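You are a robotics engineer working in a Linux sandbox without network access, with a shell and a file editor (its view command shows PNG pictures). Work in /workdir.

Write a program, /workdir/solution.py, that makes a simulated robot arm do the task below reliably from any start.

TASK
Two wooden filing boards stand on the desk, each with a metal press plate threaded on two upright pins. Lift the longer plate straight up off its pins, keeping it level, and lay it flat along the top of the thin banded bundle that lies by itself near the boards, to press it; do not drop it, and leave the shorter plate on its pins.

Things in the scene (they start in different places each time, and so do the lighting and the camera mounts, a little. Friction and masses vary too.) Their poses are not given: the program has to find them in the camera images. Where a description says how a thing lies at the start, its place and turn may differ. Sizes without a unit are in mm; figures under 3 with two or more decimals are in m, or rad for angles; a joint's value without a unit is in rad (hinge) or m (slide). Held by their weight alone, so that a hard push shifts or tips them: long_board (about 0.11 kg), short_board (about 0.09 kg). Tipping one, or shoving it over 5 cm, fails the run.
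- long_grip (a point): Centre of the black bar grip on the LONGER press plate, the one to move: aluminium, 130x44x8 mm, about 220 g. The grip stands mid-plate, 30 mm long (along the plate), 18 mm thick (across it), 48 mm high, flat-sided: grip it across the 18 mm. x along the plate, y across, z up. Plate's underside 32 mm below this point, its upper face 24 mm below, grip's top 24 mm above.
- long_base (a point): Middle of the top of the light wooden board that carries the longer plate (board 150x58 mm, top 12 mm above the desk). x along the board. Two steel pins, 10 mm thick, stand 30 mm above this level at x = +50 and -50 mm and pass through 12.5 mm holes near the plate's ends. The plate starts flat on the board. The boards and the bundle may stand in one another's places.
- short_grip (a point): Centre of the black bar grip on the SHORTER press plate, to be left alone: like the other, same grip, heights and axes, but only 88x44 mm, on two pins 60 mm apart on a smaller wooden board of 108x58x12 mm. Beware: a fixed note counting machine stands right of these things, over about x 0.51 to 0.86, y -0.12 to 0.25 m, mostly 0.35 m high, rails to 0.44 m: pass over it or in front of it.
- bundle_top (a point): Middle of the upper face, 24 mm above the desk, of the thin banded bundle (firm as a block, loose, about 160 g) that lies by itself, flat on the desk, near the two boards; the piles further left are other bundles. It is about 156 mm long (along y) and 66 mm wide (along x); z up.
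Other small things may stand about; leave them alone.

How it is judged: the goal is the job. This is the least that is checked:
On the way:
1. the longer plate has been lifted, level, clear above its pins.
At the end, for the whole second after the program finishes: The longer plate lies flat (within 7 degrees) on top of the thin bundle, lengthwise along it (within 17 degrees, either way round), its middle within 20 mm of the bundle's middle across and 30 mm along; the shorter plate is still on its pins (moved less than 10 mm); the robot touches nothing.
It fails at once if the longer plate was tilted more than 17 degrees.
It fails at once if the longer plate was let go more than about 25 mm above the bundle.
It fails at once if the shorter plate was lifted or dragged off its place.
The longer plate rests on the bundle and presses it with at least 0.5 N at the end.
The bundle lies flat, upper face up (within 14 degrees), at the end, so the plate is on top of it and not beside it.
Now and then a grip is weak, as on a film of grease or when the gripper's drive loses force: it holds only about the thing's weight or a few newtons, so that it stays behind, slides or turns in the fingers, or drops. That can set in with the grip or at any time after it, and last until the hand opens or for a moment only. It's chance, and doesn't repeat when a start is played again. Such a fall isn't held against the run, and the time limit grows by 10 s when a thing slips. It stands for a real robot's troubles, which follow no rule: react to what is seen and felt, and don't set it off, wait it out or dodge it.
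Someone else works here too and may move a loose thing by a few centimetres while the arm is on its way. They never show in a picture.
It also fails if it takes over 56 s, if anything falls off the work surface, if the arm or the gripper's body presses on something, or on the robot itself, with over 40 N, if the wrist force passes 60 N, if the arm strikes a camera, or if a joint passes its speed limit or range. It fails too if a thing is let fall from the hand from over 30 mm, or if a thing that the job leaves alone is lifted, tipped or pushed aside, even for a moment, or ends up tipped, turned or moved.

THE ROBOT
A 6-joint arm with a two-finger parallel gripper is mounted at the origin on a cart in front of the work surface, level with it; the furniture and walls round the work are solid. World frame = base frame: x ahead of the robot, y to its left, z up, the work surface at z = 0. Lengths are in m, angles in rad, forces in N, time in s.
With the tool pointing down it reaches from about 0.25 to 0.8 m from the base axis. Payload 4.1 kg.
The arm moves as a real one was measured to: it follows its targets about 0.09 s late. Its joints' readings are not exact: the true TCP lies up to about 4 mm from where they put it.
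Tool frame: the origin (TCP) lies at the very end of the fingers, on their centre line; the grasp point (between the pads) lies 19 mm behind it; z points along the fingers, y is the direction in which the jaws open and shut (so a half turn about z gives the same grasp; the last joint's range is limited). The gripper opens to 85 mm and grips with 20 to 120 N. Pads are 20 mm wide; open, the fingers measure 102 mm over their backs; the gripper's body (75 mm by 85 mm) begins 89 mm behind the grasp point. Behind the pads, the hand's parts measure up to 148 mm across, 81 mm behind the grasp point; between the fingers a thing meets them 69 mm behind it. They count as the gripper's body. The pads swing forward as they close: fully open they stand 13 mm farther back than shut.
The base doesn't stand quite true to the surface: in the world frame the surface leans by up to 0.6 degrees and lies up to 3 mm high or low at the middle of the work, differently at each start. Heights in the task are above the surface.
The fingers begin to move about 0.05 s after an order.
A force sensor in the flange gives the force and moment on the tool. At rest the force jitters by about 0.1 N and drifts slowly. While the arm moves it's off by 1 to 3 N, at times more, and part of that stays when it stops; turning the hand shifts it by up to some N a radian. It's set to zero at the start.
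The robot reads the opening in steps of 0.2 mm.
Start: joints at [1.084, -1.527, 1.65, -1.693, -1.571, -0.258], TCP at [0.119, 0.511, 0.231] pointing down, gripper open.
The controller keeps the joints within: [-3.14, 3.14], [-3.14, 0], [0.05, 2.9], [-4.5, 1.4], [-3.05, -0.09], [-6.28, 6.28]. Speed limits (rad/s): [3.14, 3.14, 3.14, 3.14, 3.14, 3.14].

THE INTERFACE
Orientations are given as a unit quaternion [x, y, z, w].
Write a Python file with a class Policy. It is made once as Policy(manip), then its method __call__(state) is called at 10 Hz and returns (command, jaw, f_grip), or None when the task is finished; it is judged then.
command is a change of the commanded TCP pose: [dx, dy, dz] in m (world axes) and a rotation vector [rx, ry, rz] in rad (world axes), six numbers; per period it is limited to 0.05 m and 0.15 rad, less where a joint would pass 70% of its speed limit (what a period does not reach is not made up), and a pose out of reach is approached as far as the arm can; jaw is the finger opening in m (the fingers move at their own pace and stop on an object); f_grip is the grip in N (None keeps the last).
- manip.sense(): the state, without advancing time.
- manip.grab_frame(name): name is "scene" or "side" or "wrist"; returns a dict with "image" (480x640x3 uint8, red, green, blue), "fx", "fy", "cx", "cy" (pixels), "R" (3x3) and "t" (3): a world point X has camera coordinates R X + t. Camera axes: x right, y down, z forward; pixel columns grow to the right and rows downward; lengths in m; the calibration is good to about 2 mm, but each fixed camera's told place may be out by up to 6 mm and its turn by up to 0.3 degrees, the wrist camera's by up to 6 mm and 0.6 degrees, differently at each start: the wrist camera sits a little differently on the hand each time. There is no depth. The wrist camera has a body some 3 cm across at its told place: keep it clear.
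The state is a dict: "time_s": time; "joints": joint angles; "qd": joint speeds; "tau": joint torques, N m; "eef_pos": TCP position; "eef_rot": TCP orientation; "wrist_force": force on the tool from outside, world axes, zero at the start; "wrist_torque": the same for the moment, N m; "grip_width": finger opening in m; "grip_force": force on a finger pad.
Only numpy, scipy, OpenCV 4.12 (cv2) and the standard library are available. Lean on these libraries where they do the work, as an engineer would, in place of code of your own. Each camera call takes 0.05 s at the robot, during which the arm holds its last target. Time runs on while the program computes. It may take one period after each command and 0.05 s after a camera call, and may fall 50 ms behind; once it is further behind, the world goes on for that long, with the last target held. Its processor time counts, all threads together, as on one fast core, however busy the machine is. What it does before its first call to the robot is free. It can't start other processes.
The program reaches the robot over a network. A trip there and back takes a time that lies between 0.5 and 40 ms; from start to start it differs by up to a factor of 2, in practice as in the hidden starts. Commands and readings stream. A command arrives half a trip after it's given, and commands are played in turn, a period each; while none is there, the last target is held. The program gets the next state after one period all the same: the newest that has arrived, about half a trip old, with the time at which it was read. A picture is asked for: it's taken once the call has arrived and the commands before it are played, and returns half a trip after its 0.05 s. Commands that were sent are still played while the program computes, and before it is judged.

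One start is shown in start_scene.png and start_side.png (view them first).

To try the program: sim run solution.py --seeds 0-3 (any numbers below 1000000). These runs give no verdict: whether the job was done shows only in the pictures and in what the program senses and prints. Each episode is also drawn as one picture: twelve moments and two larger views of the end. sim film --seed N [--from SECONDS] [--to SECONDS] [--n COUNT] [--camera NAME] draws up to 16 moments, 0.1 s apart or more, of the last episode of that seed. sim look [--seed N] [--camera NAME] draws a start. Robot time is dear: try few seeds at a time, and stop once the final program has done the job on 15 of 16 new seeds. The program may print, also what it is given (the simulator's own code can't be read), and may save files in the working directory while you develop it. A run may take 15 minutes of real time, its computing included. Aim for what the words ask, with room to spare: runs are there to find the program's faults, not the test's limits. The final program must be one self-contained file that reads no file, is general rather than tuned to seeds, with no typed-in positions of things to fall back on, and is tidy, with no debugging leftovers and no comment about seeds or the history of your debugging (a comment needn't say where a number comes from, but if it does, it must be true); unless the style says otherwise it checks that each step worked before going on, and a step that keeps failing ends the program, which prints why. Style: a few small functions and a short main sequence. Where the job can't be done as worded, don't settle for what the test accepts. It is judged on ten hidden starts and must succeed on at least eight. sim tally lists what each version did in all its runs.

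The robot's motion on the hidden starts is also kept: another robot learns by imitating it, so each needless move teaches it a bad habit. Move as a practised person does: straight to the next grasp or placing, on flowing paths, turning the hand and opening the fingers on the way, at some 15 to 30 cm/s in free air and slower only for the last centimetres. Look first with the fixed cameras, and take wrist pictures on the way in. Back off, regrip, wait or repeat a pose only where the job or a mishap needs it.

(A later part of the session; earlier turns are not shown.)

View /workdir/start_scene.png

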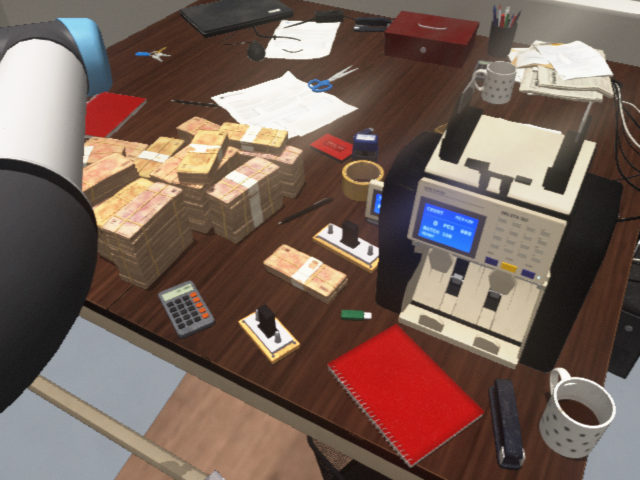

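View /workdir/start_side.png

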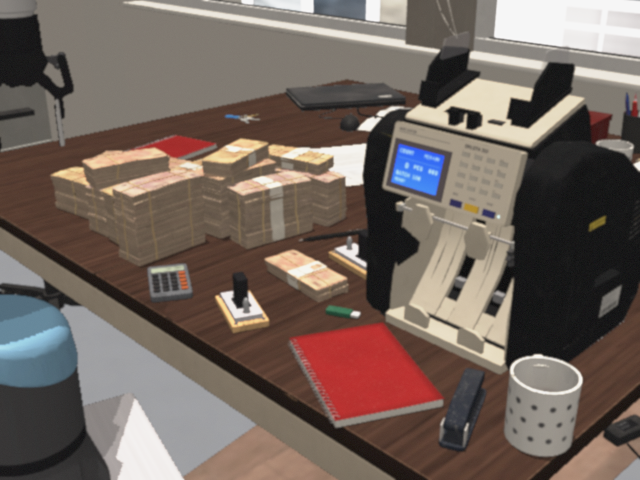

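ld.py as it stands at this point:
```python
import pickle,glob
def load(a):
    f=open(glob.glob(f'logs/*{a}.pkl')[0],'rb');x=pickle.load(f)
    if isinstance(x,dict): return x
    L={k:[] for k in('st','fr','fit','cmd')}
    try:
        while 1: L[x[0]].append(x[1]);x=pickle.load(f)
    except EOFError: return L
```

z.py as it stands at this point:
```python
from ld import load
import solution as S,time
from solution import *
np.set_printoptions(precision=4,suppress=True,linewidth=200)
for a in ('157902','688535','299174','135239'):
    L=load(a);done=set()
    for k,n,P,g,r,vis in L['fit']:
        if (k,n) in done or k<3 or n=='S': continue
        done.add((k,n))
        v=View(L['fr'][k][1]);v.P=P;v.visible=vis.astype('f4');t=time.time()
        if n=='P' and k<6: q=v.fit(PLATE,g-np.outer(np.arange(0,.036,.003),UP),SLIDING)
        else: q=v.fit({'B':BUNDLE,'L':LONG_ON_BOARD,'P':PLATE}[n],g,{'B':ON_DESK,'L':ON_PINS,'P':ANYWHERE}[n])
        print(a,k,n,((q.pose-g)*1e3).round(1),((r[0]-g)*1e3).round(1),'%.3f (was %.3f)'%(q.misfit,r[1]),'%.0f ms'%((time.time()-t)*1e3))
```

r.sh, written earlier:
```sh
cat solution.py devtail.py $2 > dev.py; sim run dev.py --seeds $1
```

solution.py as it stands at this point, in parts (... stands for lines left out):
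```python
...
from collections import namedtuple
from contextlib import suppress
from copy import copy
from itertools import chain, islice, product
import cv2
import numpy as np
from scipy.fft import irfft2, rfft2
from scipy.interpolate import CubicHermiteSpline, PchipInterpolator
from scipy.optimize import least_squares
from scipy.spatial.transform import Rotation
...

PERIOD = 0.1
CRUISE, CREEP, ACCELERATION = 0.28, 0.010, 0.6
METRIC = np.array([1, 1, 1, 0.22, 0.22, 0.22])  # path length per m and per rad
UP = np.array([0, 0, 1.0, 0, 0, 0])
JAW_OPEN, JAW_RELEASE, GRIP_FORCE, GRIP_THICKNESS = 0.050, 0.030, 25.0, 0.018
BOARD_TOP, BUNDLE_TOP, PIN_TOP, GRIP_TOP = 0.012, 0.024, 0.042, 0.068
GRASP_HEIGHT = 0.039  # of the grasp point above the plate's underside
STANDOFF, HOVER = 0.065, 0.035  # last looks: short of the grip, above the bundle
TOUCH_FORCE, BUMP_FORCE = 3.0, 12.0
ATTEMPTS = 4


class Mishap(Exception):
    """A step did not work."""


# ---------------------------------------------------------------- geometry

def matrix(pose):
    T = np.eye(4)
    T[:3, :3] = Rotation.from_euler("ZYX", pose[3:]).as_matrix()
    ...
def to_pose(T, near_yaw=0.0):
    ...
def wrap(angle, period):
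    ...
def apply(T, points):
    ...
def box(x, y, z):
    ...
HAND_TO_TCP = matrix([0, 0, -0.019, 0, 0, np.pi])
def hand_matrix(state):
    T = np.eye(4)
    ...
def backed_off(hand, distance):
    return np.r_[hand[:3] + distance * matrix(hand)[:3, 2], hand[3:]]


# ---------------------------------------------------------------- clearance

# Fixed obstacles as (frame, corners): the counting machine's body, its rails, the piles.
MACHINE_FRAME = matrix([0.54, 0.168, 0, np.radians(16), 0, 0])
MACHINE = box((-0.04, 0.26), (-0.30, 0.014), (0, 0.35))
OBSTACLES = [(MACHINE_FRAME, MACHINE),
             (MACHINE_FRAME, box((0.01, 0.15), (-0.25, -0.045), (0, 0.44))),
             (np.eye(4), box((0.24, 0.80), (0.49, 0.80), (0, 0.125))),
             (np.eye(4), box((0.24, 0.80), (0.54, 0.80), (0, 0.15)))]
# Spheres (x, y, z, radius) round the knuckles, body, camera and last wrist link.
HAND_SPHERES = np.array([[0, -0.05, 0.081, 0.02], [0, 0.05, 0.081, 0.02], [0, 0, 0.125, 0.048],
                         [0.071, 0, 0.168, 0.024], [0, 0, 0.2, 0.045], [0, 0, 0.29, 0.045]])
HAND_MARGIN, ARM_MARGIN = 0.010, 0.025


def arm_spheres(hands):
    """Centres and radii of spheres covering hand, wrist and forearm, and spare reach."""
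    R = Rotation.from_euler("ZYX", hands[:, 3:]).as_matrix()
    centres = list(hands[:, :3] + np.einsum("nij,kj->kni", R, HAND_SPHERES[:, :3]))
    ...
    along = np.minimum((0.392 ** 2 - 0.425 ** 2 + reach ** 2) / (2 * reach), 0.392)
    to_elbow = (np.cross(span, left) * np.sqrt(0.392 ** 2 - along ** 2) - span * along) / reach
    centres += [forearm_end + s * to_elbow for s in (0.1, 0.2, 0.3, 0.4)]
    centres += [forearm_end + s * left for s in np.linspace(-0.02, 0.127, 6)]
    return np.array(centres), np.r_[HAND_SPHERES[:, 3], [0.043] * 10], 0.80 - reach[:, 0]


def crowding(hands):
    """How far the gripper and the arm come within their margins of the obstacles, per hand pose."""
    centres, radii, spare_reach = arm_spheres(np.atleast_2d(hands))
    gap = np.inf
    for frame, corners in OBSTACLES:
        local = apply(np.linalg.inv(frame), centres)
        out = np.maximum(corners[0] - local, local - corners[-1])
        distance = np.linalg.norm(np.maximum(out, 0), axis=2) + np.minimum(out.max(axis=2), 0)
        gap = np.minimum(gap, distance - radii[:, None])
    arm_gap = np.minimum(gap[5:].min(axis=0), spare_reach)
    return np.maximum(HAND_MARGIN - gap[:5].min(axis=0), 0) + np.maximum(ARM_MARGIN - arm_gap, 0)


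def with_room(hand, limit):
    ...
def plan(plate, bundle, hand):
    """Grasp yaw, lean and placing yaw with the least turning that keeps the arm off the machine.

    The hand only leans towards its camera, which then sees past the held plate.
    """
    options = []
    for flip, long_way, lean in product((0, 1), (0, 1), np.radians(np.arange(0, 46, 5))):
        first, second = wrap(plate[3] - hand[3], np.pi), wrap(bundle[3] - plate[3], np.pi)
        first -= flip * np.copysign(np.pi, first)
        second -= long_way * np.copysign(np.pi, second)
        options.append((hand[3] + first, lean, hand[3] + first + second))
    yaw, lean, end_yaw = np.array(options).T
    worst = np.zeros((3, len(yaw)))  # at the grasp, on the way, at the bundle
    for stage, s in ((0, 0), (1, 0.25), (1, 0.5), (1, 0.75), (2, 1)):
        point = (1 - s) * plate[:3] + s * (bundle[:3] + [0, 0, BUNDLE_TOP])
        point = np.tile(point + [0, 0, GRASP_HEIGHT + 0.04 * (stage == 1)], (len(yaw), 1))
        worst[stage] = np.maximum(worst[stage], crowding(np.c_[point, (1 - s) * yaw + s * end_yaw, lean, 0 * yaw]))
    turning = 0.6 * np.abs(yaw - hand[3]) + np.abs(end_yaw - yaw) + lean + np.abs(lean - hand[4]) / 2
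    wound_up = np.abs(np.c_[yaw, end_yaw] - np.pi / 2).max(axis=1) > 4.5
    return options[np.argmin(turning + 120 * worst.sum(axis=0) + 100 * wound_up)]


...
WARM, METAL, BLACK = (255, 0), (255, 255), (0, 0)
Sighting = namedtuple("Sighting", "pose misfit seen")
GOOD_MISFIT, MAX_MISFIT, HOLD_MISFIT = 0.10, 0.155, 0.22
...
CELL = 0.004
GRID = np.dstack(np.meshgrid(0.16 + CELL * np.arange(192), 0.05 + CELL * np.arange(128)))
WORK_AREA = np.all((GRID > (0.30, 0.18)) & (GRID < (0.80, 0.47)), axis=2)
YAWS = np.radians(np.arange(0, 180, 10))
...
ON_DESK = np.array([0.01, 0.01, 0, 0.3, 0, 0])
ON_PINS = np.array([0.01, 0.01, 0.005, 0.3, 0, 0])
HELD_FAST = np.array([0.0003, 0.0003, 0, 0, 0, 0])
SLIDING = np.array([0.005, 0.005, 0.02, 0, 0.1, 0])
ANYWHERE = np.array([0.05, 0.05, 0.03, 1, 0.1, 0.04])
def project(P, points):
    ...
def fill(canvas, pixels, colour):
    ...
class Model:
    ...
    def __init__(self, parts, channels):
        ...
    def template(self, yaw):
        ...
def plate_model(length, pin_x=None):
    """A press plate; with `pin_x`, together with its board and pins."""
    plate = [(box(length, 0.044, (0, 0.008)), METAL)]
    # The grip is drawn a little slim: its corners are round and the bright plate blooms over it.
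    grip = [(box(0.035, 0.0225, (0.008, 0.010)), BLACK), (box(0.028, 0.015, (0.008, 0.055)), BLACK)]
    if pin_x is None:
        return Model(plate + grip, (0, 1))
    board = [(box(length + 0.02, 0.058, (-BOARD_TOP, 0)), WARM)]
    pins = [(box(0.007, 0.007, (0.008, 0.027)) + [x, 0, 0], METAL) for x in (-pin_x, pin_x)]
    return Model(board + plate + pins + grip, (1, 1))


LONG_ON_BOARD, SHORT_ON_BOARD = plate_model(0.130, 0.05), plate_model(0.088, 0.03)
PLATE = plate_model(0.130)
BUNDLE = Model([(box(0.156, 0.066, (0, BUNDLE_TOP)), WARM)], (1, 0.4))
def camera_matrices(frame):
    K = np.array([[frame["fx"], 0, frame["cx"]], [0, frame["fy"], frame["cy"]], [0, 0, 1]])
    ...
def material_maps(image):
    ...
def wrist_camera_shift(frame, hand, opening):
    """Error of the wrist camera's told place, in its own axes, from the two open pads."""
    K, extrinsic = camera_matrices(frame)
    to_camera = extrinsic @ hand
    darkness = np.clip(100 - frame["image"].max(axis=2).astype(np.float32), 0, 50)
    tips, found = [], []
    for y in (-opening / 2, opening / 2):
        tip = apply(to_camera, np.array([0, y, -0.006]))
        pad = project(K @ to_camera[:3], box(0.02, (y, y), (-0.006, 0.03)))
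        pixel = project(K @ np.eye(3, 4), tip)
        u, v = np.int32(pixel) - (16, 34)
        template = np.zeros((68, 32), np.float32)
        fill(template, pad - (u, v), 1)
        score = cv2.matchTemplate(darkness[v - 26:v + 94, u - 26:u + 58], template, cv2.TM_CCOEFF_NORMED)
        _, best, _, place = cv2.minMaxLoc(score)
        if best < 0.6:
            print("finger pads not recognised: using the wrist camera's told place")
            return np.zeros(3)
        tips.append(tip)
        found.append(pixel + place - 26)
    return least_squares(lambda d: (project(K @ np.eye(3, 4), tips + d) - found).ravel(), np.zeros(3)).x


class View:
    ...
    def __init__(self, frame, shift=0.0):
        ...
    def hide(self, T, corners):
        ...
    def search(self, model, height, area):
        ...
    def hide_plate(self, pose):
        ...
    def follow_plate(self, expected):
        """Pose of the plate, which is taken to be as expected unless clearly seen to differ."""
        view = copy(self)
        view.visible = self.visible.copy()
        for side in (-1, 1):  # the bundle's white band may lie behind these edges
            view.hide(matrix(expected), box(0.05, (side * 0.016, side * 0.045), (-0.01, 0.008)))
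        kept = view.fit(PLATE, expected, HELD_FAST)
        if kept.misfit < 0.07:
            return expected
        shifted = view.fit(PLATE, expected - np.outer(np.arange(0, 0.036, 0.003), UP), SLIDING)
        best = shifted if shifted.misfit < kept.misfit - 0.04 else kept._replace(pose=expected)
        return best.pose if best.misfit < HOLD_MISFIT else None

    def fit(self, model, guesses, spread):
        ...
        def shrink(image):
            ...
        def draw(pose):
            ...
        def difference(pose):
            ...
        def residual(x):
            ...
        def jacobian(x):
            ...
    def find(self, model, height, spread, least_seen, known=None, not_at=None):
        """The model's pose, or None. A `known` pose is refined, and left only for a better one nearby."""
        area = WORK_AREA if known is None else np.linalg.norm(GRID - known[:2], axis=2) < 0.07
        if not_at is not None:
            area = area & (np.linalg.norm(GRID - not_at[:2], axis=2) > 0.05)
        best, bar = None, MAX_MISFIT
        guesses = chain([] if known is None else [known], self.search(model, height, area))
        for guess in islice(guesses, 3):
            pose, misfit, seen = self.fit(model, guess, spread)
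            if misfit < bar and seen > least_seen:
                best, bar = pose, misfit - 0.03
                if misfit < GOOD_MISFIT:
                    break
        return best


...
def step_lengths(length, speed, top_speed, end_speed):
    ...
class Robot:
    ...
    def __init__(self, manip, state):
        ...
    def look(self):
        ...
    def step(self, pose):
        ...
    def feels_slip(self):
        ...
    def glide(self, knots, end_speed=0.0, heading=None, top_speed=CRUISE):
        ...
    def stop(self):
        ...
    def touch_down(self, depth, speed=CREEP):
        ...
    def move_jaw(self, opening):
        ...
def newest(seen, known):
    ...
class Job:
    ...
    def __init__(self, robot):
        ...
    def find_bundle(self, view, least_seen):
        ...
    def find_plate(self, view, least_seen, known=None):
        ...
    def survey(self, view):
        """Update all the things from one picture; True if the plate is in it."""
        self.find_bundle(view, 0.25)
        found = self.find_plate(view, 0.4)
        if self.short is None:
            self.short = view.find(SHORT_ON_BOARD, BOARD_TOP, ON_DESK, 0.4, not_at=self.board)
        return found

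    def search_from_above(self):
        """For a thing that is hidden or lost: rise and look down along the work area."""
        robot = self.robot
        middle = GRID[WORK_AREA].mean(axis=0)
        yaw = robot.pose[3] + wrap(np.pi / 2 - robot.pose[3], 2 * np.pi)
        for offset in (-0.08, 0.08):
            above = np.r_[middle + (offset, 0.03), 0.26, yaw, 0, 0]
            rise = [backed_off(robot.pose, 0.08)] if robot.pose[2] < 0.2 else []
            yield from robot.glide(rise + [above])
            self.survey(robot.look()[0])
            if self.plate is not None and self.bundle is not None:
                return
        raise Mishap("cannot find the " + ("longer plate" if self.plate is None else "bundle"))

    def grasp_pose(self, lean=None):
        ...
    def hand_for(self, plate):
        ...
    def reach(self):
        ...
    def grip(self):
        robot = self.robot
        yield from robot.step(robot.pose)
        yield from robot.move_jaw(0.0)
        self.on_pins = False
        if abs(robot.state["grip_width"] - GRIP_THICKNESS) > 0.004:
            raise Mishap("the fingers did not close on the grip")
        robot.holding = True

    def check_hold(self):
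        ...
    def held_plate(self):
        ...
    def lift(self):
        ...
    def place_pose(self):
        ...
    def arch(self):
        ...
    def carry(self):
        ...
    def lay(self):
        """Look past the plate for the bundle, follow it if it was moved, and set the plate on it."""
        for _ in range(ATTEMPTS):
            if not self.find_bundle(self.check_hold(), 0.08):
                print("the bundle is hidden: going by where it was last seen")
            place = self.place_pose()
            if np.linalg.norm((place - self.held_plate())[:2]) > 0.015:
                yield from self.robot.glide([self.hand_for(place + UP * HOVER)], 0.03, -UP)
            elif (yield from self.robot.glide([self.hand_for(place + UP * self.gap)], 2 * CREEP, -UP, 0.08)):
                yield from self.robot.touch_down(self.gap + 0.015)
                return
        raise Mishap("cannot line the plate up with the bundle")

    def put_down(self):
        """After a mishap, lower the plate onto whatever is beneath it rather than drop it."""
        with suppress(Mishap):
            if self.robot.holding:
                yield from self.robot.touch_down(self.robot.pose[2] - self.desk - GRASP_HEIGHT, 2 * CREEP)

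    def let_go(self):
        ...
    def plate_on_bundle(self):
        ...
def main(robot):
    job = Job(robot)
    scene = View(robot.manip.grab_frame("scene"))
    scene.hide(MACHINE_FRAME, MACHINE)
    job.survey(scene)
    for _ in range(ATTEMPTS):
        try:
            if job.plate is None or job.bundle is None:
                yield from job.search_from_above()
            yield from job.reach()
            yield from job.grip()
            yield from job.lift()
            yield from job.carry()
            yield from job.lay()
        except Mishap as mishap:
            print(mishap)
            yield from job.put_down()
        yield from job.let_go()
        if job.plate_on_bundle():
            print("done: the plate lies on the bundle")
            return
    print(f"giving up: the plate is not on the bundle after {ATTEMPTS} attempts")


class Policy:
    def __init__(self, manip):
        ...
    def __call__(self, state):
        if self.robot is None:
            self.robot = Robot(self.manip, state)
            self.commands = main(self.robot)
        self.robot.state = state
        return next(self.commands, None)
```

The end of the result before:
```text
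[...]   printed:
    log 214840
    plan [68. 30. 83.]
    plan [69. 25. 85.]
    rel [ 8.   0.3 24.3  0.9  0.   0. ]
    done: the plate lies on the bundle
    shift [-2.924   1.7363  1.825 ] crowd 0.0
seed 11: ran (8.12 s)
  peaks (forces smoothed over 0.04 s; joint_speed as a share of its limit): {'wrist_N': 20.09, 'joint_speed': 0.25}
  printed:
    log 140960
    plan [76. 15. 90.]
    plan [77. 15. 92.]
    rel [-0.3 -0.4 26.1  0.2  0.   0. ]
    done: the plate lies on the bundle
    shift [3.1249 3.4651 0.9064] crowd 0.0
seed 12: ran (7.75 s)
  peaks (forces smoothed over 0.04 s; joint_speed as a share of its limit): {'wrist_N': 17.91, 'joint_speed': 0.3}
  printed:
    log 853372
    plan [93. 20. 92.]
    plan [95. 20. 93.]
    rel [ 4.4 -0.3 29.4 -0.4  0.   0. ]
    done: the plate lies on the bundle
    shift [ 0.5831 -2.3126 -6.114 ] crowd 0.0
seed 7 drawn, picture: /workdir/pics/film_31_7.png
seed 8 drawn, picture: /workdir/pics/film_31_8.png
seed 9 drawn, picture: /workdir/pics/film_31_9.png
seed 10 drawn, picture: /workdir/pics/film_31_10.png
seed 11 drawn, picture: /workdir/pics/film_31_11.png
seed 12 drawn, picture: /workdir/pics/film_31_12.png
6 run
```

```bash
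cd /workdir; cat > ends.py <<'E'
import sys,glob,cv2,numpy as np
o=[]
for f in sys.argv[1:]:
    im=cv2.imread(f)[675:];im=np.hstack([im[40:400,150:450],im[30:390,780:1120]]);im=(255*(im/255)**.7).astype('u1')
    cv2.putText(im,f[10:-4],(5,20),0,.7,(0,255,255),2);o.append(im)
while len(o)%3:o.append(o[0]*0)
cv2.imwrite('e.png',np.vstack([np.hstack(o[i:i+3]) for i in range(0,len(o),3)]))
E
python3 ends.py pics/film_31_*.png pics/film_25_[056].png; python3 show.py 140960 -t | tail -32;  python3 show.py 853372 -t | tail -24; python3 show.py 130636 533412 214840 | grep -v "^1"
```

View /workdir/e.png

View /workdir/w.png

```text
3.53 [0.5193 0.357  0.047  1.345  0.2626] cz 0.0652 v 0.10 [ 0.3 -0.6 -1.8] w 17.1 f 26.4
3.63 [0.5194 0.3571 0.0564 1.3449 0.2624] cz 0.0750 v 0.10 [ 0.2  1.4 -2.3] w 17.1 f 26.4
3.73 [0.5195 0.3572 0.0662 1.3449 0.2621] cz 0.0818 v 0.07 [ 0.4  1.1 -2.1] w 17.1 f 26.4
3.83 [0.5196 0.3572 0.0754 1.3447 0.2619] cz 0.0920 v 0.12 [ 0.7  0.6 -2.1] w 17.1 f 26.4
4.00 [0.5179 0.3567 0.0838 1.3475 0.2625] cz 0.0972 v 0.18 [ 1.6  0.6 -3.1] w 17.1 f 26.4
4.10 [0.51   0.3551 0.0919 1.3603 0.2619] cz 0.0978 v 0.24 [ 2.1  0.  -1.6] w 17.1 f 26.4
4.20 [0.4929 0.3517 0.0967 1.3875 0.2617] cz 0.0978 v 0.27 [ 0.6  1.4 -2.2] w 17.1 f 26.4
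4.30 [0.4697 0.3471 0.0976 1.4244 0.262 ] cz 0.0978 v 0.27 [ 0.7  0.8 -3.6] w 17.1 f 26.4
4.40 [0.4439 0.3419 0.0978 1.4654 0.2621] cz 0.0978 v 0.24 [ 0.9  1.2 -1.6] w 17.1 f 26.4
4.50 [0.4184 0.3367 0.0978 1.5059 0.2621] cz 0.0972 v 0.18 [-0.2 -0.1 -1.7] w 17.1 f 26.4
4.60 [0.3961 0.3322 0.0976 1.5413 0.2621] cz 0.0930 v 0.12 [-1.1  1.4 -1.7] w 17.1 f 26.4
4.70 [0.3794 0.3288 0.0963 1.568  0.2619] cz 0.0868 v 0.07 [-0.1  0.5 -1.8] w 17.1 f 26.4
4.80 [0.3695 0.3268 0.092  1.5838 0.2618] cz 0.0792 v 0.08 [-0.5  0.8 -1.1] w 17.1 f 26.4
4.97 [0.3661 0.3261 0.0851 1.5902 0.2617] cz 0.0715 v 0.08 [ 0.9  0.1 -0.8] w 17.1 f 26.4
5.07 [0.3653 0.3263 0.078  1.5946 0.2621] cz 0.0640 v 0.08 [-0.7  0.6 -1.1] w 17.1 f 26.4
5.17 [0.3664 0.3272 0.0704 1.5983 0.262 ] cz 0.0568 v 0.07 [ 0.7  0.2 -1.2] w 17.1 f 26.4
5.27 [0.368  0.3281 0.0629 1.6009 0.2621] cz 0.0548 v 0.02 [ 1.   0.4 -1.2] w 17.1 f 26.4
5.37 [0.3688 0.3286 0.0569 1.6019 0.2623] cz 0.0538 v 0.01 [ 0.2  0.7 -1.9] w 17.1 f 26.4
5.47 [0.3691 0.3287 0.0546 1.6021 0.2622] cz 0.0528 v 0.01 [-0.1  0.4 -1.9] w 17.1 f 26.4
5.57 [0.3691 0.3287 0.0535 1.6022 0.2621] cz 0.0518 v 0.01 [ 0.2  0.5 -1.8] w 17.1 f 26.4
5.67 [0.3691 0.3288 0.0525 1.6021 0.2621] cz 0.0508 v 0.01 [ 0.2  0.6 -1.3] w 17.1 f 26.4
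5.77 [0.3693 0.3288 0.052  1.6021 0.262 ] cz 0.0520 v 0.01 [-5.  -1.7 17. ] w 17.1 f 28.4
5.87 [0.3695 0.3288 0.052  1.602  0.2618] cz 0.0520 v 0.00 [-3.  -1.5 13.4] w 17.1 f 28.0
5.97 [0.3694 0.3288 0.0521 1.6021 0.262 ] cz 0.0520 v 0.00 [0.8 0.1 0.7] w 21.8 f 0.0
6.07 [0.3694 0.3288 0.052  1.6021 0.2621] cz 0.0577 v 0.06 [0.6 0.  1.2] w 30.0 f 0.0
6.17 [0.3692 0.329  0.0532 1.6022 0.2625] cz 0.0692 v 0.12 [0.6 0.1 0.2] w 30.0 f 0.0
6.27 [0.3692 0.3307 0.0597 1.6021 0.2626] cz 0.0865 v 0.18 [-0.1  0.3 -0.2] w 30.0 f 0.0
6.37 [0.3691 0.334  0.0719 1.6022 0.2627] cz 0.1058 v 0.20 [ 0.2 -0.1 -0.1] w 30.0 f 0.0
6.47 [0.3691 0.3387 0.089  1.6022 0.2625] cz 0.1194 v 0.14 [-0.1  0.7 -1. ] w 30.0 f 0.0
6.57 [0.3691 0.3436 0.107  1.602  0.2619] cz 0.1272 v 0.08 [-0.1  0.5  0.9] w 30.0 f 0.0
6.67 [0.369  0.347  0.1199 1.602  0.2617] cz 0.1293 v 0.02 [0.1 0.6 0.7] w 30.0 f 0.0
6.77 [0.3689 0.3489 0.127  1.6019 0.2616] cz 0.1293 v 0.00 [0.1 0.7 0.7] w 30.0 f 0.0
4.02 [0.4925 0.3116 0.1013 1.6377 0.3488] cz 0.1021 v 0.28 [-1.2  0.5 -0.2] w 17.0 f 27.0
4.12 [0.516  0.3183 0.1022 1.6304 0.349 ] cz 0.1021 v 0.28 [-1.3 -0.4 -1.4] w 17.0 f 27.0
4.22 [0.5423 0.3258 0.1022 1.6222 0.3491] cz 0.1021 v 0.23 [-1.4  0.7 -1.9] w 17.0 f 27.0
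4.32 [0.5678 0.333  0.1021 1.614  0.3491] cz 0.1009 v 0.17 [-0.3  1.  -2.5] w 17.0 f 27.0
4.42 [0.5887 0.3389 0.1017 1.6075 0.3491] cz 0.0965 v 0.11 [-0.2  0.1 -1.7] w 17.0 f 27.0
4.52 [0.6037 0.3431 0.0998 1.6028 0.349 ] cz 0.0911 v 0.06 [-0.2 -0.2 -0.7] w 17.0 f 27.0
4.62 [0.6119 0.3454 0.0954 1.6002 0.349 ] cz 0.0833 v 0.08 [-0.3 -0.2 -1.3] w 17.0 f 27.0
4.78 [0.6146 0.3461 0.0891 1.5999 0.3491] cz 0.0758 v 0.08 [ 0.1  0.4 -0.3] w 17.0 f 27.0
4.88 [0.6147 0.3456 0.0822 1.6014 0.3489] cz 0.0684 v 0.08 [-0.9  0.3 -1.4] w 17.0 f 27.0
4.98 [0.613  0.344  0.0745 1.6046 0.3492] cz 0.0611 v 0.08 [ 0.2 -0.1 -1.7] w 17.0 f 27.0
5.08 [0.611  0.3424 0.0672 1.6075 0.3491] cz 0.0591 v 0.02 [-0.8 -0.6 -2.3] w 17.0 f 27.0
5.18 [0.6095 0.3414 0.061  1.6095 0.3494] cz 0.0581 v 0.01 [-1.3 -0.2 -2.2] w 17.0 f 27.0
5.28 [0.6097 0.3413 0.0593 1.6093 0.3492] cz 0.0571 v 0.01 [-3.8 -1.  11.3] w 17.0 f 28.4
5.38 [0.61   0.3414 0.0592 1.6089 0.3488] cz 0.0592 v 0.02 [-4.6 -1.  16.7] w 17.0 f 28.9
5.48 [0.6101 0.3415 0.0593 1.6088 0.3486] cz 0.0592 v 0.00 [-2.4 -1.1 10.4] w 17.0 f 28.3
5.58 [0.61   0.3415 0.0595 1.6088 0.3485] cz 0.0592 v 0.00 [-0.5 -0.3  0.1] w 21.8 f 0.0
5.68 [0.61   0.3414 0.0593 1.6089 0.3487] cz 0.0648 v 0.06 [-0.2 -0.1 -0.2] w 30.0 f 0.0
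5.78 [0.6098 0.3418 0.0604 1.609  0.3491] cz 0.0760 v 0.12 [-0.5 -0.5 -0.1] w 30.0 f 0.0
5.88 [0.6097 0.3441 0.0666 1.609  0.3493] cz 0.0928 v 0.18 [ 0.1 -1.  -0.5] w 30.0 f 0.0
5.98 [0.6096 0.3485 0.0785 1.6091 0.3492] cz 0.1116 v 0.20 [-0.7 -0.7 -0.7] w 30.0 f 0.0
6.08 [0.6095 0.3546 0.0953 1.609  0.349 ] cz 0.1248 v 0.14 [-0.8 -0.7  0.1] w 30.0 f 0.0
6.18 [0.6093 0.361  0.1128 1.6087 0.3486] cz 0.1324 v 0.08 [-1.1  0.2  1.3] w 30.0 f 0.0
6.28 [0.6091 0.3655 0.1254 1.6087 0.3484] cz 0.1344 v 0.02 [-1.1  0.2  1. ] w 30.0 f 0.0
6.38 [0.6089 0.3681 0.1323 1.6088 0.3484] cz 0.1344 v 0.00 [-0.  -0.3  0.7] w 30.0 f 0.0
== 130636
2 t=1.5 B [0.6199 0.3477 0.     1.4585 0.     0.    ] mis 0.075 seen 0.71 
2 t=1.5 L [0.5104 0.3572 0.0012 1.227  0.     0.    ] mis 0.034 seen 0.77 
3 t=2.3 L [0.5067 0.3561 0.0044 1.2229 0.     0.    ] mis 0.044 seen 0.85 
4 t=3.8 P [0.5066 0.3569 0.0406 1.2228 0.0001 0.0002] mis 0.074 seen 0.48 d [-0.0405  0.811   0.      0.      0.      0.    ]
4 t=3.8 P [ 0.5075  0.3596  0.0436  1.2228 -0.0257  0.0002] mis 0.057 seen 0.58 d [  0.8693   3.4312   3.0149   0.     -25.8048   0.    ]
4 t=3.8 B [ 0.6195  0.3424 -0.0076  1.4664  0.      0.    ] mis 0.059 seen 0.94 
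5 t=4.7 P [0.6171 0.3468 0.0552 1.5164 0.     0.0003] mis 0.074 seen 0.48 d [-0.2157  0.7046  0.      0.      0.      0.    ]
5 t=4.7 P [0.617  0.3494 0.0598 1.5164 0.0105 0.0003] mis 0.046 seen 0.59 d [-0.2862  3.3269  4.6053  0.     10.4458  0.    ]
5 t=4.7 B [ 0.618   0.3382 -0.0076  1.4612  0.      0.    ] mis 0.087 seen 0.25 
6 t=6.6 P [ 0.6186  0.3487  0.0217  1.5265 -0.0185 -0.0012] mis 0.063 seen 0.89 d [  2.6458  10.654   17.3805 -44.3204 -18.5143  -1.2424]
6 t=6.6 B [ 0.6184  0.3363 -0.0076  1.4554  0.      0.    ] mis 0.150 seen 0.27 
6 t=6.6 B [ 0.6188  0.3366 -0.0076  1.4586  0.      0.    ] mis 0.155 seen 0.26 
6 t=6.6 B [ 0.6171  0.3318 -0.0076  1.4332  0.      0.    ] mis 0.148 seen 0.24 
== 533412
2 t=1.4 B [0.6258 0.33   0.     1.2941 0.     0.    ] mis 0.123 seen 0.78 
2 t=1.4 B [0.6267 0.3351 0.     1.2955 0.     0.    ] mis 0.117 seen 0.79 
2 t=1.4 B [0.6196 0.3098 0.     1.3217 0.     0.    ] mis 0.141 seen 0.86 
2 t=1.4 L [0.4808 0.3582 0.0018 1.874  0.     0.    ] mis 0.045 seen 0.76 
3 t=2.2 L [0.478  0.3566 0.0062 1.8714 0.     0.    ] mis 0.061 seen 0.86 
4 t=3.8 P [ 0.4776  0.357   0.0425  1.8714 -0.0001  0.0001] mis 0.054 seen 0.49 d [-0.3539  0.4151  0.      0.      0.      0.    ]
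4 t=3.8 B [ 0.6066  0.3151 -0.0058  1.273   0.      0.    ] mis 0.099 seen 0.67 
5 t=4.7 P [ 0.6005  0.3232  0.0579  1.396  -0.0001 -0.0001] mis 0.060 seen 0.48 d [-0.2035  0.3019  0.      0.      0.      0.    ]
5 t=4.7 B [ 0.6082  0.3101 -0.0058  1.3659  0.      0.    ] mis 0.090 seen 0.33 
6 t=6.8 P [ 0.7621  0.3255  0.0093  2.0247 -0.105  -0.0089] mis 0.239 seen 0.66 d [   6.0667    3.5203    3.0199  104.8546 -104.9986   -8.9353]
6 t=6.8 P [ 0.6047  0.3174  0.0169  1.4794 -0.0051  0.0075] mis 0.121 seen 0.83 d [ 0.6757  3.3721 10.6653 83.1354 -5.0815  7.5237]
6 t=6.8 P [ 0.7779  0.3799  0.0297  0.3309 -0.0797 -0.0592] mis 0.211 seen 0.32 d [ -6.1309   1.8894  23.4716 -18.1393 -79.7018 -59.1979]
6 t=6.8 B [ 0.6083  0.3108 -0.0058  1.3646  0.      0.    ] mis 0.146 seen 0.35 
6 t=6.8 B [ 0.6177  0.3093 -0.0058  1.5042  0.      0.    ] mis 0.117 seen 0.37 
6 t=6.8 B [ 0.6055  0.2926 -0.0058  1.0882  0.      0.    ] mis 0.233 seen 0.36 
== 214840
2 t=1.6 B [0.6234 0.3279 0.     1.4886 0.     0.    ] mis 0.058 seen 0.89 
2 t=1.6 L [0.5168 0.356  0.0026 1.2104 0.     0.    ] mis 0.036 seen 0.80 
3 t=2.4 L [0.5149 0.3543 0.0052 1.209  0.     0.    ] mis 0.031 seen 0.84 
4 t=4.0 P [0.5147 0.3545 0.0415 1.2089 0.     0.0002] mis 0.077 seen 0.47 d [-0.1324  0.2159  0.      0.      0.      0.    ]
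4 t=4.0 P [0.5154 0.357  0.0462 1.2089 0.0405 0.0002] mis 0.078 seen 0.57 d [ 0.5505  2.7487  4.7851  0.     40.479   0.    ]
4 t=4.0 B [ 0.6255  0.3206 -0.0068  1.4956  0.      0.    ] mis 0.046 seen 0.97 
5 t=4.8 P [ 0.6228  0.325   0.0566  1.5432 -0.0001  0.0002] mis 0.064 seen 0.47 d [-0.2146  0.1529  0.      0.      0.      0.    ]
5 t=4.8 B [ 0.626   0.3181 -0.0068  1.5031  0.      0.    ] mis 0.039 seen 0.34 
6 t=6.8 P [0.626  0.3261 0.0175 1.5104 0.0033 0.0158] mis 0.058 seen 0.81 d [  2.0155   0.0558  12.2836 -60.4303   3.2575  15.8375]
6 t=6.8 B [ 0.6257  0.3181 -0.0068  1.4953  0.      0.    ] mis 0.054 seen 0.33
```

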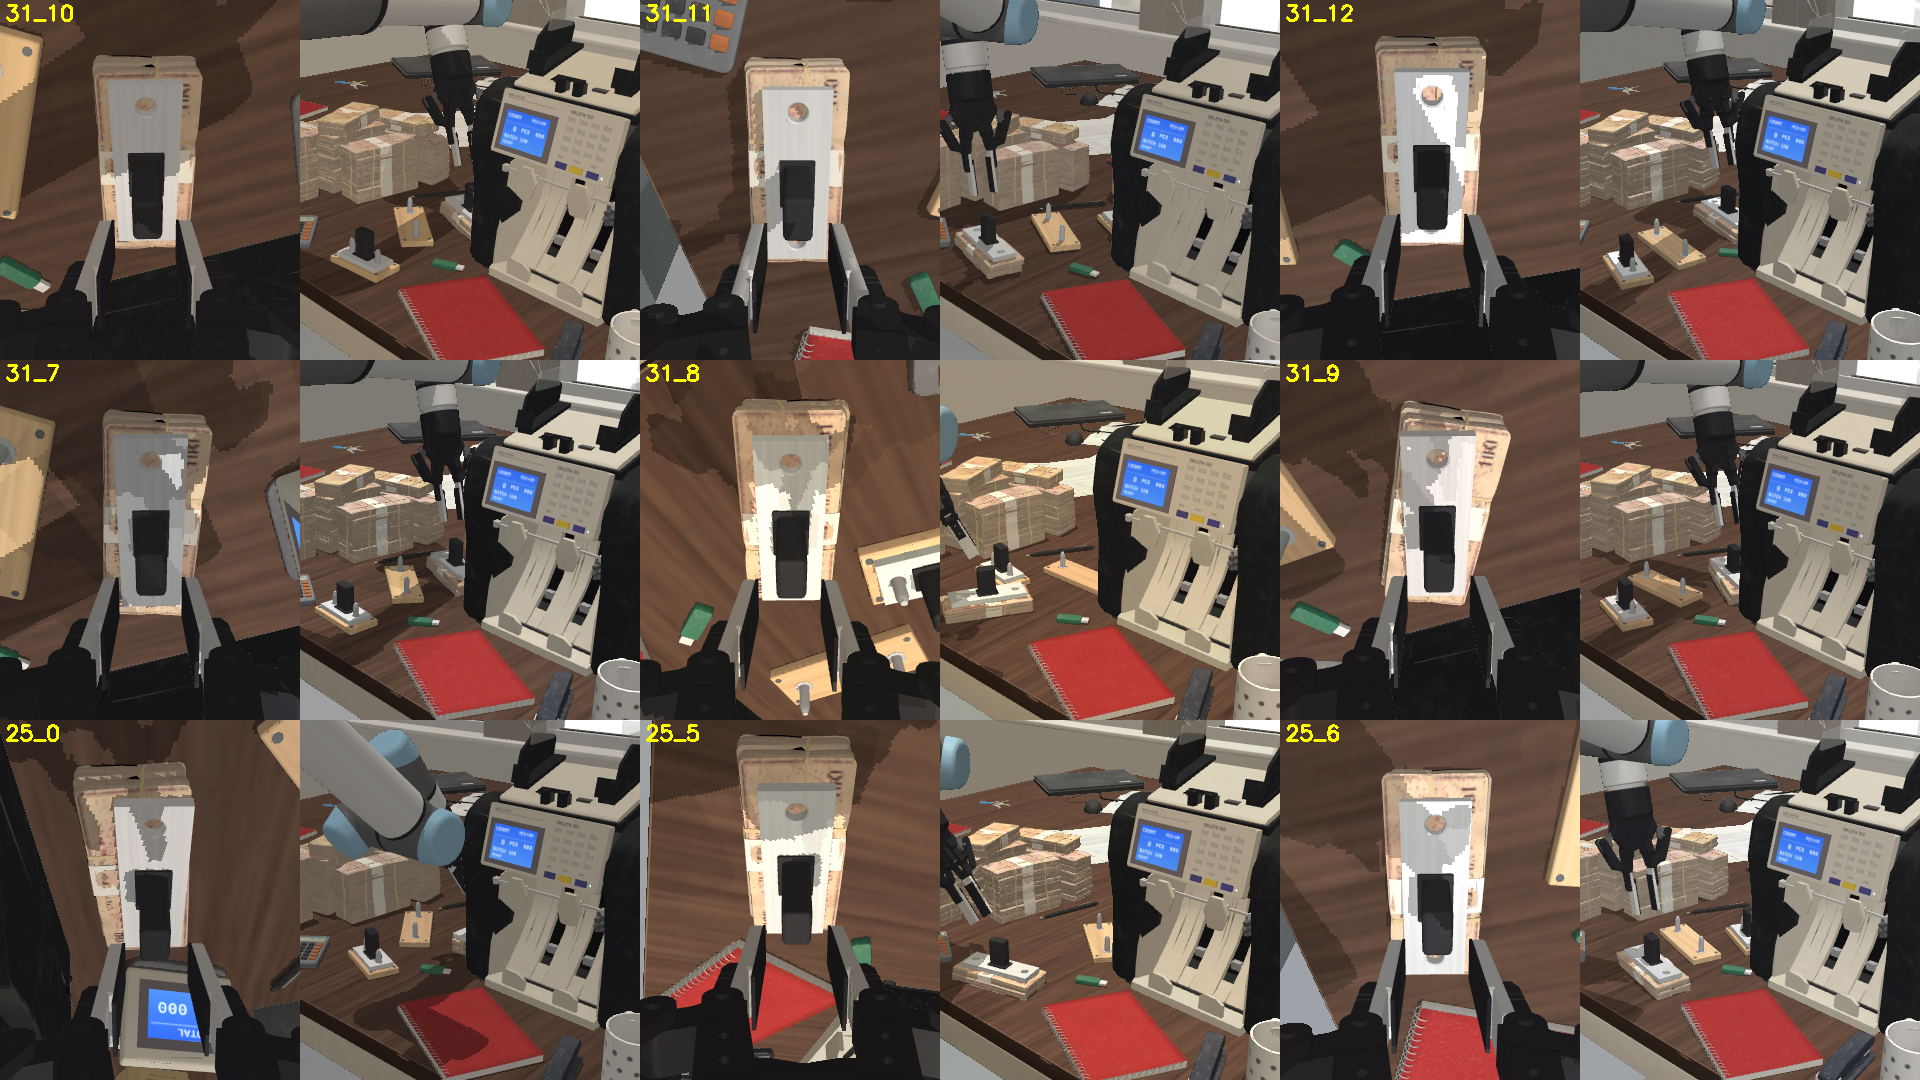

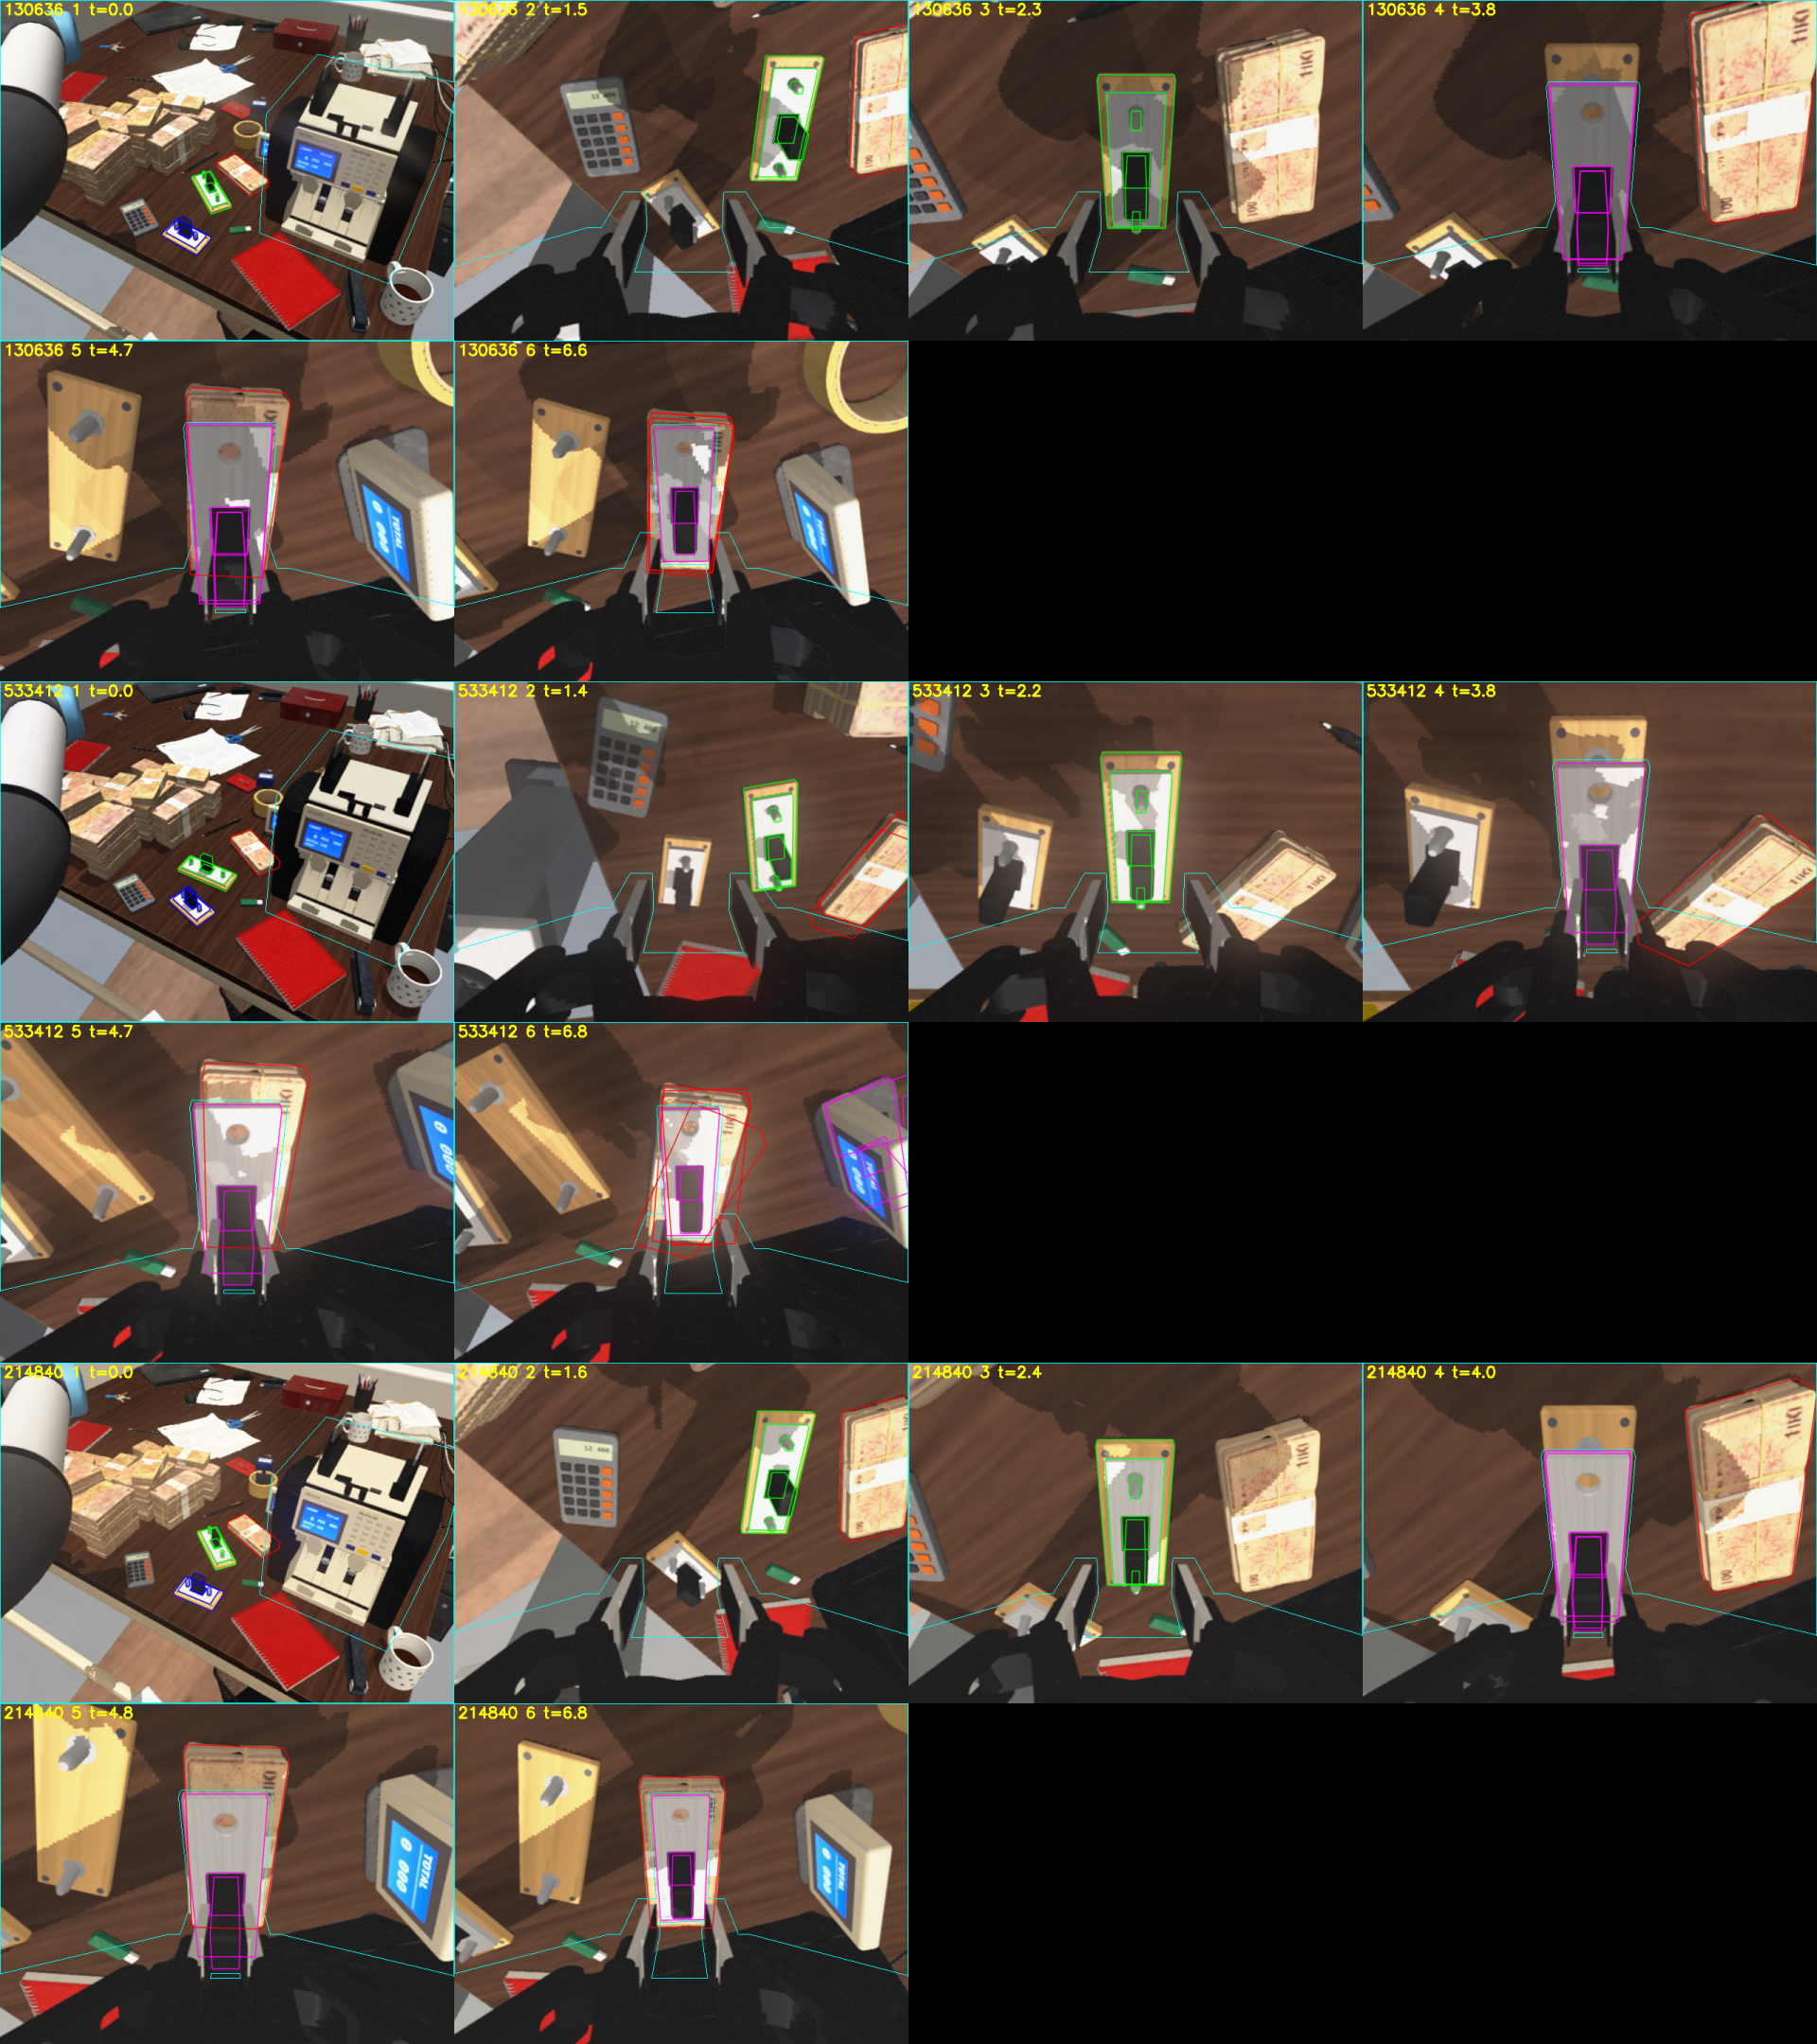

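```bash
cd /workdir; python3 - <<'E'
s=open('solution.py').read()
def R(a,b):
    global s
    assert s.count(a)==1,a
    s=s.replace(a,b)
def B(a,b,new):
    global s
    i=s.index(a);j=s.index(b,i) if b else len(s)
    s=s[:i]+new+s[j:]
R('''    """A step did not work."""
''','''    """A step did not work; the job can be taken up again."""


class GiveUp(Exception):
    """The job cannot be done."""
''')
R("HAND_MARGIN, ARM_MARGIN = 0.010, 0.025","HAND_MARGIN, ARM_MARGIN, PLANNING_MARGIN = 0.010, 0.020, 0.028")
R("def crowding(hands):","def crowding(hands, arm_margin=ARM_MARGIN):")
R("np.maximum(ARM_MARGIN - arm_gap, 0)","np.maximum(arm_margin - arm_gap, 0)")
R('''        worst[stage] = np.maximum(worst[stage], crowding(np.c_[point, (1 - s) * yaw + s * end_yaw, lean, 0 * yaw]))
''','''        hands = np.c_[point, (1 - s) * yaw + s * end_yaw, lean, 0 * yaw]
        worst[stage] = np.maximum(worst[stage], crowding(hands, PLANNING_MARGIN))
''')
R('''    return options[np.argmin(turning + 120 * worst.sum(axis=0) + 100 * wound_up)]
''','''    best = np.argmin(turning + 120 * worst.sum(axis=0) + 100 * wound_up)
    if worst[:, best].max() > PLANNING_MARGIN + 0.03:
        raise GiveUp("every way to the plate and the bundle runs the arm into the counting machine")
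    return options[best]
''')
R('''    """A press plate; with `pin_x`, together with its board and pins."""
    plate = [(box(length, 0.044, (0, 0.008)), METAL)]
    # The grip is drawn a little slim: its corners are round and the bright plate blooms over it.
''','''    """A press plate; with `pin_x`, together with its board and pins."""
    # Drawing fattens a box by about 1 mm, and the grip's corners are round: the sizes allow for that.
    plate = [(box(length - 0.001, 0.043, (0, 0.008)), METAL)]
''')
R("box(length + 0.02, 0.058,","box(length + 0.019, 0.057,")
R("for y in (-opening / 2, opening / 2):","for y in np.array([-0.5, 0.5]) * (opening + 0.0008):  # the dark pads show about a pixel thin")
R("misfit - 0.03\n","misfit - 0.04\n")
R('''        self.find_bundle(view, 0.25)
        found = self.find_plate(view, 0.4)
''','''        self.find_plate(view, 0.4)
        self.find_bundle(view, 0.25)
''')
R("        return found\n","")
R('"""Update all the things from one picture; True if the plate is in it."""','"""Update all the things from one picture."""')
R('raise Mishap("cannot find','raise GiveUp("cannot find')
R("        yield from robot.step(robot.pose)\n        yield from robot.move_jaw(0.0)","        yield from robot.move_jaw(0.0)")
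B("            if np.linalg.norm((place - self.held_plate())[:2]) > 0.015","                yield from self.robot.touch_down",'''            far = np.linalg.norm((place - self.held_plate())[:2]) > 0.012
            heights = [self.gap + 0.012] * far + [self.gap]
            knots = [self.hand_for(place + UP * height) for height in heights]
            if (yield from self.robot.glide(knots, 2 * CREEP, -UP, 0.12 if far else 0.08)):
'''.replace("[self.gap + 0.012] * far + [self.gap]","[self.gap + 0.012, self.gap] if far else [self.gap]"))
R("cannot line the plate up with the bundle","the plate keeps slipping")
R('''    print(f"giving up: the plate is not on the bundle after {ATTEMPTS} attempts")''','''    raise GiveUp(f"the plate is not on the bundle after {ATTEMPTS} attempts")''')
R('''        return next(self.commands, None)''','''        try:
            return next(self.commands, None)
        except GiveUp as reason:
            print("giving up:", reason)
            return None''')
open('solution.py','w').write(s)
s=open('devtail.py').read()
open('devtail.py','w').write(s)
E
cat > z.py <<'E'
from ld import load
import glob
from solution import *
np.set_printoptions(precision=1,suppress=True,linewidth=200)
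Z=[]
for f in sorted(glob.glob('logs/*.pkl')):
    L=load(f[-10:-4]);st=L['st'][0];sh=wrist_camera_shift(L['fr'][0][1],hand_matrix(st),st['grip_width'])
    for k,n,P,g,r,vis in L['fit']:
        if k==3 and n=='L':
            v=View(L['fr'][k][1],sh);v.visible=vis.astype('f4');q=v.fit(LONG_ON_BOARD,g,ON_PINS)
            print(f[-10:-4],sh*1e3,'desk %.1f was %.1f'%(q.pose[2]*1e3-12,r[0][2]*1e3-12),'%.3f'%q.misfit);Z.append(q.pose[2]*1e3-12);break
print(np.mean(Z),np.std(Z))
E
python3 z.py
```

```text
620075 [-2.9  2.  -1.8] desk -4.3 was -2.0 0.037
974788 [ 1.  -0.6 -2.6] desk -8.3 was -7.2 0.024
679012 [ 2.7 -5.9  0.9] desk -6.1 was -2.6 0.040
773800 [2.1 3.4 1.8] desk -5.4 was -4.7 0.034
786762 [ 2.7  3.  -0.9] desk -1.6 was -7.1 0.023
135239 [ 2.8  0.1 -3.5] desk -0.2 was -3.0 0.027
299174 [ 2.7  3.  -0.9] desk 0.3 was -4.0 0.025
157902 [-0.4 -0.5 -1.8] desk -4.7 was -5.3 0.049
688535 [ 2.7 -5.9  0.9] desk -6.1 was -5.5 0.036
156246 [-0.6  0.9 -0.9] desk -4.8 was -9.1 0.023
533412 [ 3.7 -0.9 -1.8] desk -2.0 was -5.8 0.060
130636 [-0.4 -0.5 -1.8] desk -4.5 was -7.6 0.044
214840 [-2.9  2.   3.7] desk -2.5 was -6.8 0.024
140960 [3.2 3.8 2.7] desk -7.7 was -11.2 0.032
853372 [ 0.6 -2.1 -4.4] desk -3.7 was -6.9 0.028
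-4.099606868303205 2.420231966651449
```

```bash
cd /workdir; sed -i 's/^GRASP_HEIGHT = 0.039/GRASP_HEIGHT = 0.041/' solution.py
cat > inj1.py <<'E'
# fingers slacken for a moment early in the lift; bundle unseen at first
_st=Robot.step;_n=[0]
def _s(self,pose):
    if self.holding: _n[0]+=1
    if _n[0]==2: self.jaw=0.0185
    if _n[0]==3: self.jaw=0.0
    yield from _st(self,pose)
Robot.step=_s
_sv=Job.survey;_k=[0]
def _v(self,view):
    _sv(self,view);_k[0]+=1
    if _k[0]==1: self.bundle=None
Job.survey=_v
E
cat > inj2.py <<'E'
# first placing goes astray and the plate is lost from 15 mm
_lay=Job.lay;_k=[0]
def _l(self):
    _k[0]+=1
    if _k[0]>1: yield from _lay(self);return
    p=to_pose(matrix(self.place_pose())@matrix(OFF),self.robot.pose[3])
    yield from self.robot.glide([self.hand_for(p+UP*.03),self.hand_for(p+UP*DZ)],0,-UP,.1)
    self.robot.holding=False
    yield from self.robot.move_jaw(.03)
    raise Mishap('injected loss')
Job.lay=_l
E
(cat inj2.py; echo "OFF=[0.01,0.075,0,.3,0,0];DZ=-.012") > inj2a.py; (cat inj2.py; echo "OFF=[0.093,0.01,0,.25,0,0];DZ=.003") > inj2b.py
sh r.sh 6 inj1.py; sh r.sh 5 inj2a.py; sh r.sh 2 inj2b.py
```

```text
seed 6: ran (11.28 s)
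  peaks (forces smoothed over 0.04 s; joint_speed as a share of its limit): {'wrist_N': 32.68, 'joint_speed': 0.27}
  printed:
    log 053790
    plan [89. 15. 93.]
    the grip is slipping
    rel [  74.8 -117.7   11.2   -3.7    0.     0. ]
    plan [89. 15. 92.]
    rel [ 1.6  0.6 28.9  0.1  0.   0. ]
    done: the plate lies on the bundle
    shift [ 2.8343  0.087  -3.5113] crowd 0.0
seed 6 drawn, picture: /workdir/pics/film_32_6.png
1 run
seed 5: ran (17.52 s, 0.05 s of it while the program computed)
  peaks (forces smoothed over 0.04 s; joint_speed as a share of its limit): {'wrist_N': 24.0, 'joint_speed': 0.4}
  printed:
    log 578200
    plan [ 66.  35. 120.]
    plan [ 67.  35. 116.]
    injected loss
    plan [131.   0. 121.]
    rel [-2.  -1.1 24.3  0.   0.   0. ]
    done: the plate lies on the bundle
    shift [ 2.709  -5.9032  0.8984] crowd 0.005
seed 5 drawn, picture: /workdir/pics/film_33_5.png
1 run
seed 2: ran (22.17 s)
  peaks (forces smoothed over 0.04 s; joint_speed as a share of its limit): {'wrist_N': 21.73, 'joint_speed': 0.33}; upsets: ['bundle was moved 19 mm at 2.2 s']
  printed:
    log 199091
    plan [ 94.  20. 158.]
    plan [ 95.  20. 159.]
    the plate has shifted in the fingers
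    the plate slid in the fingers
    rel [-145.2  -28.    11.9  -64.1    0.     0. ]
    plan [ 95.  20. 159.]
    injected loss
    rel [106.8  13.2  25.6  14.4  10.4   0. ]
    plan [174.   5. 159.]
    the plate has shifted in the fingers
    the plate slid in the fingers
    rel [108.8  15.8  24.6  14.9  11.5   0. ]
    plan [173.   5. 158.]
    the plate has shifted in the fingers
    the plate slid in the fingers
    rel [111.   16.3  25.7  14.7   9.9   0. ]
    giving up: the plate is not on the bundle after 4 attempts
    shift [2.0976 3.4073 1.8067] crowd 0.0
seed 2 drawn, picture: /workdir/pics/film_34_2.png
1 run
```

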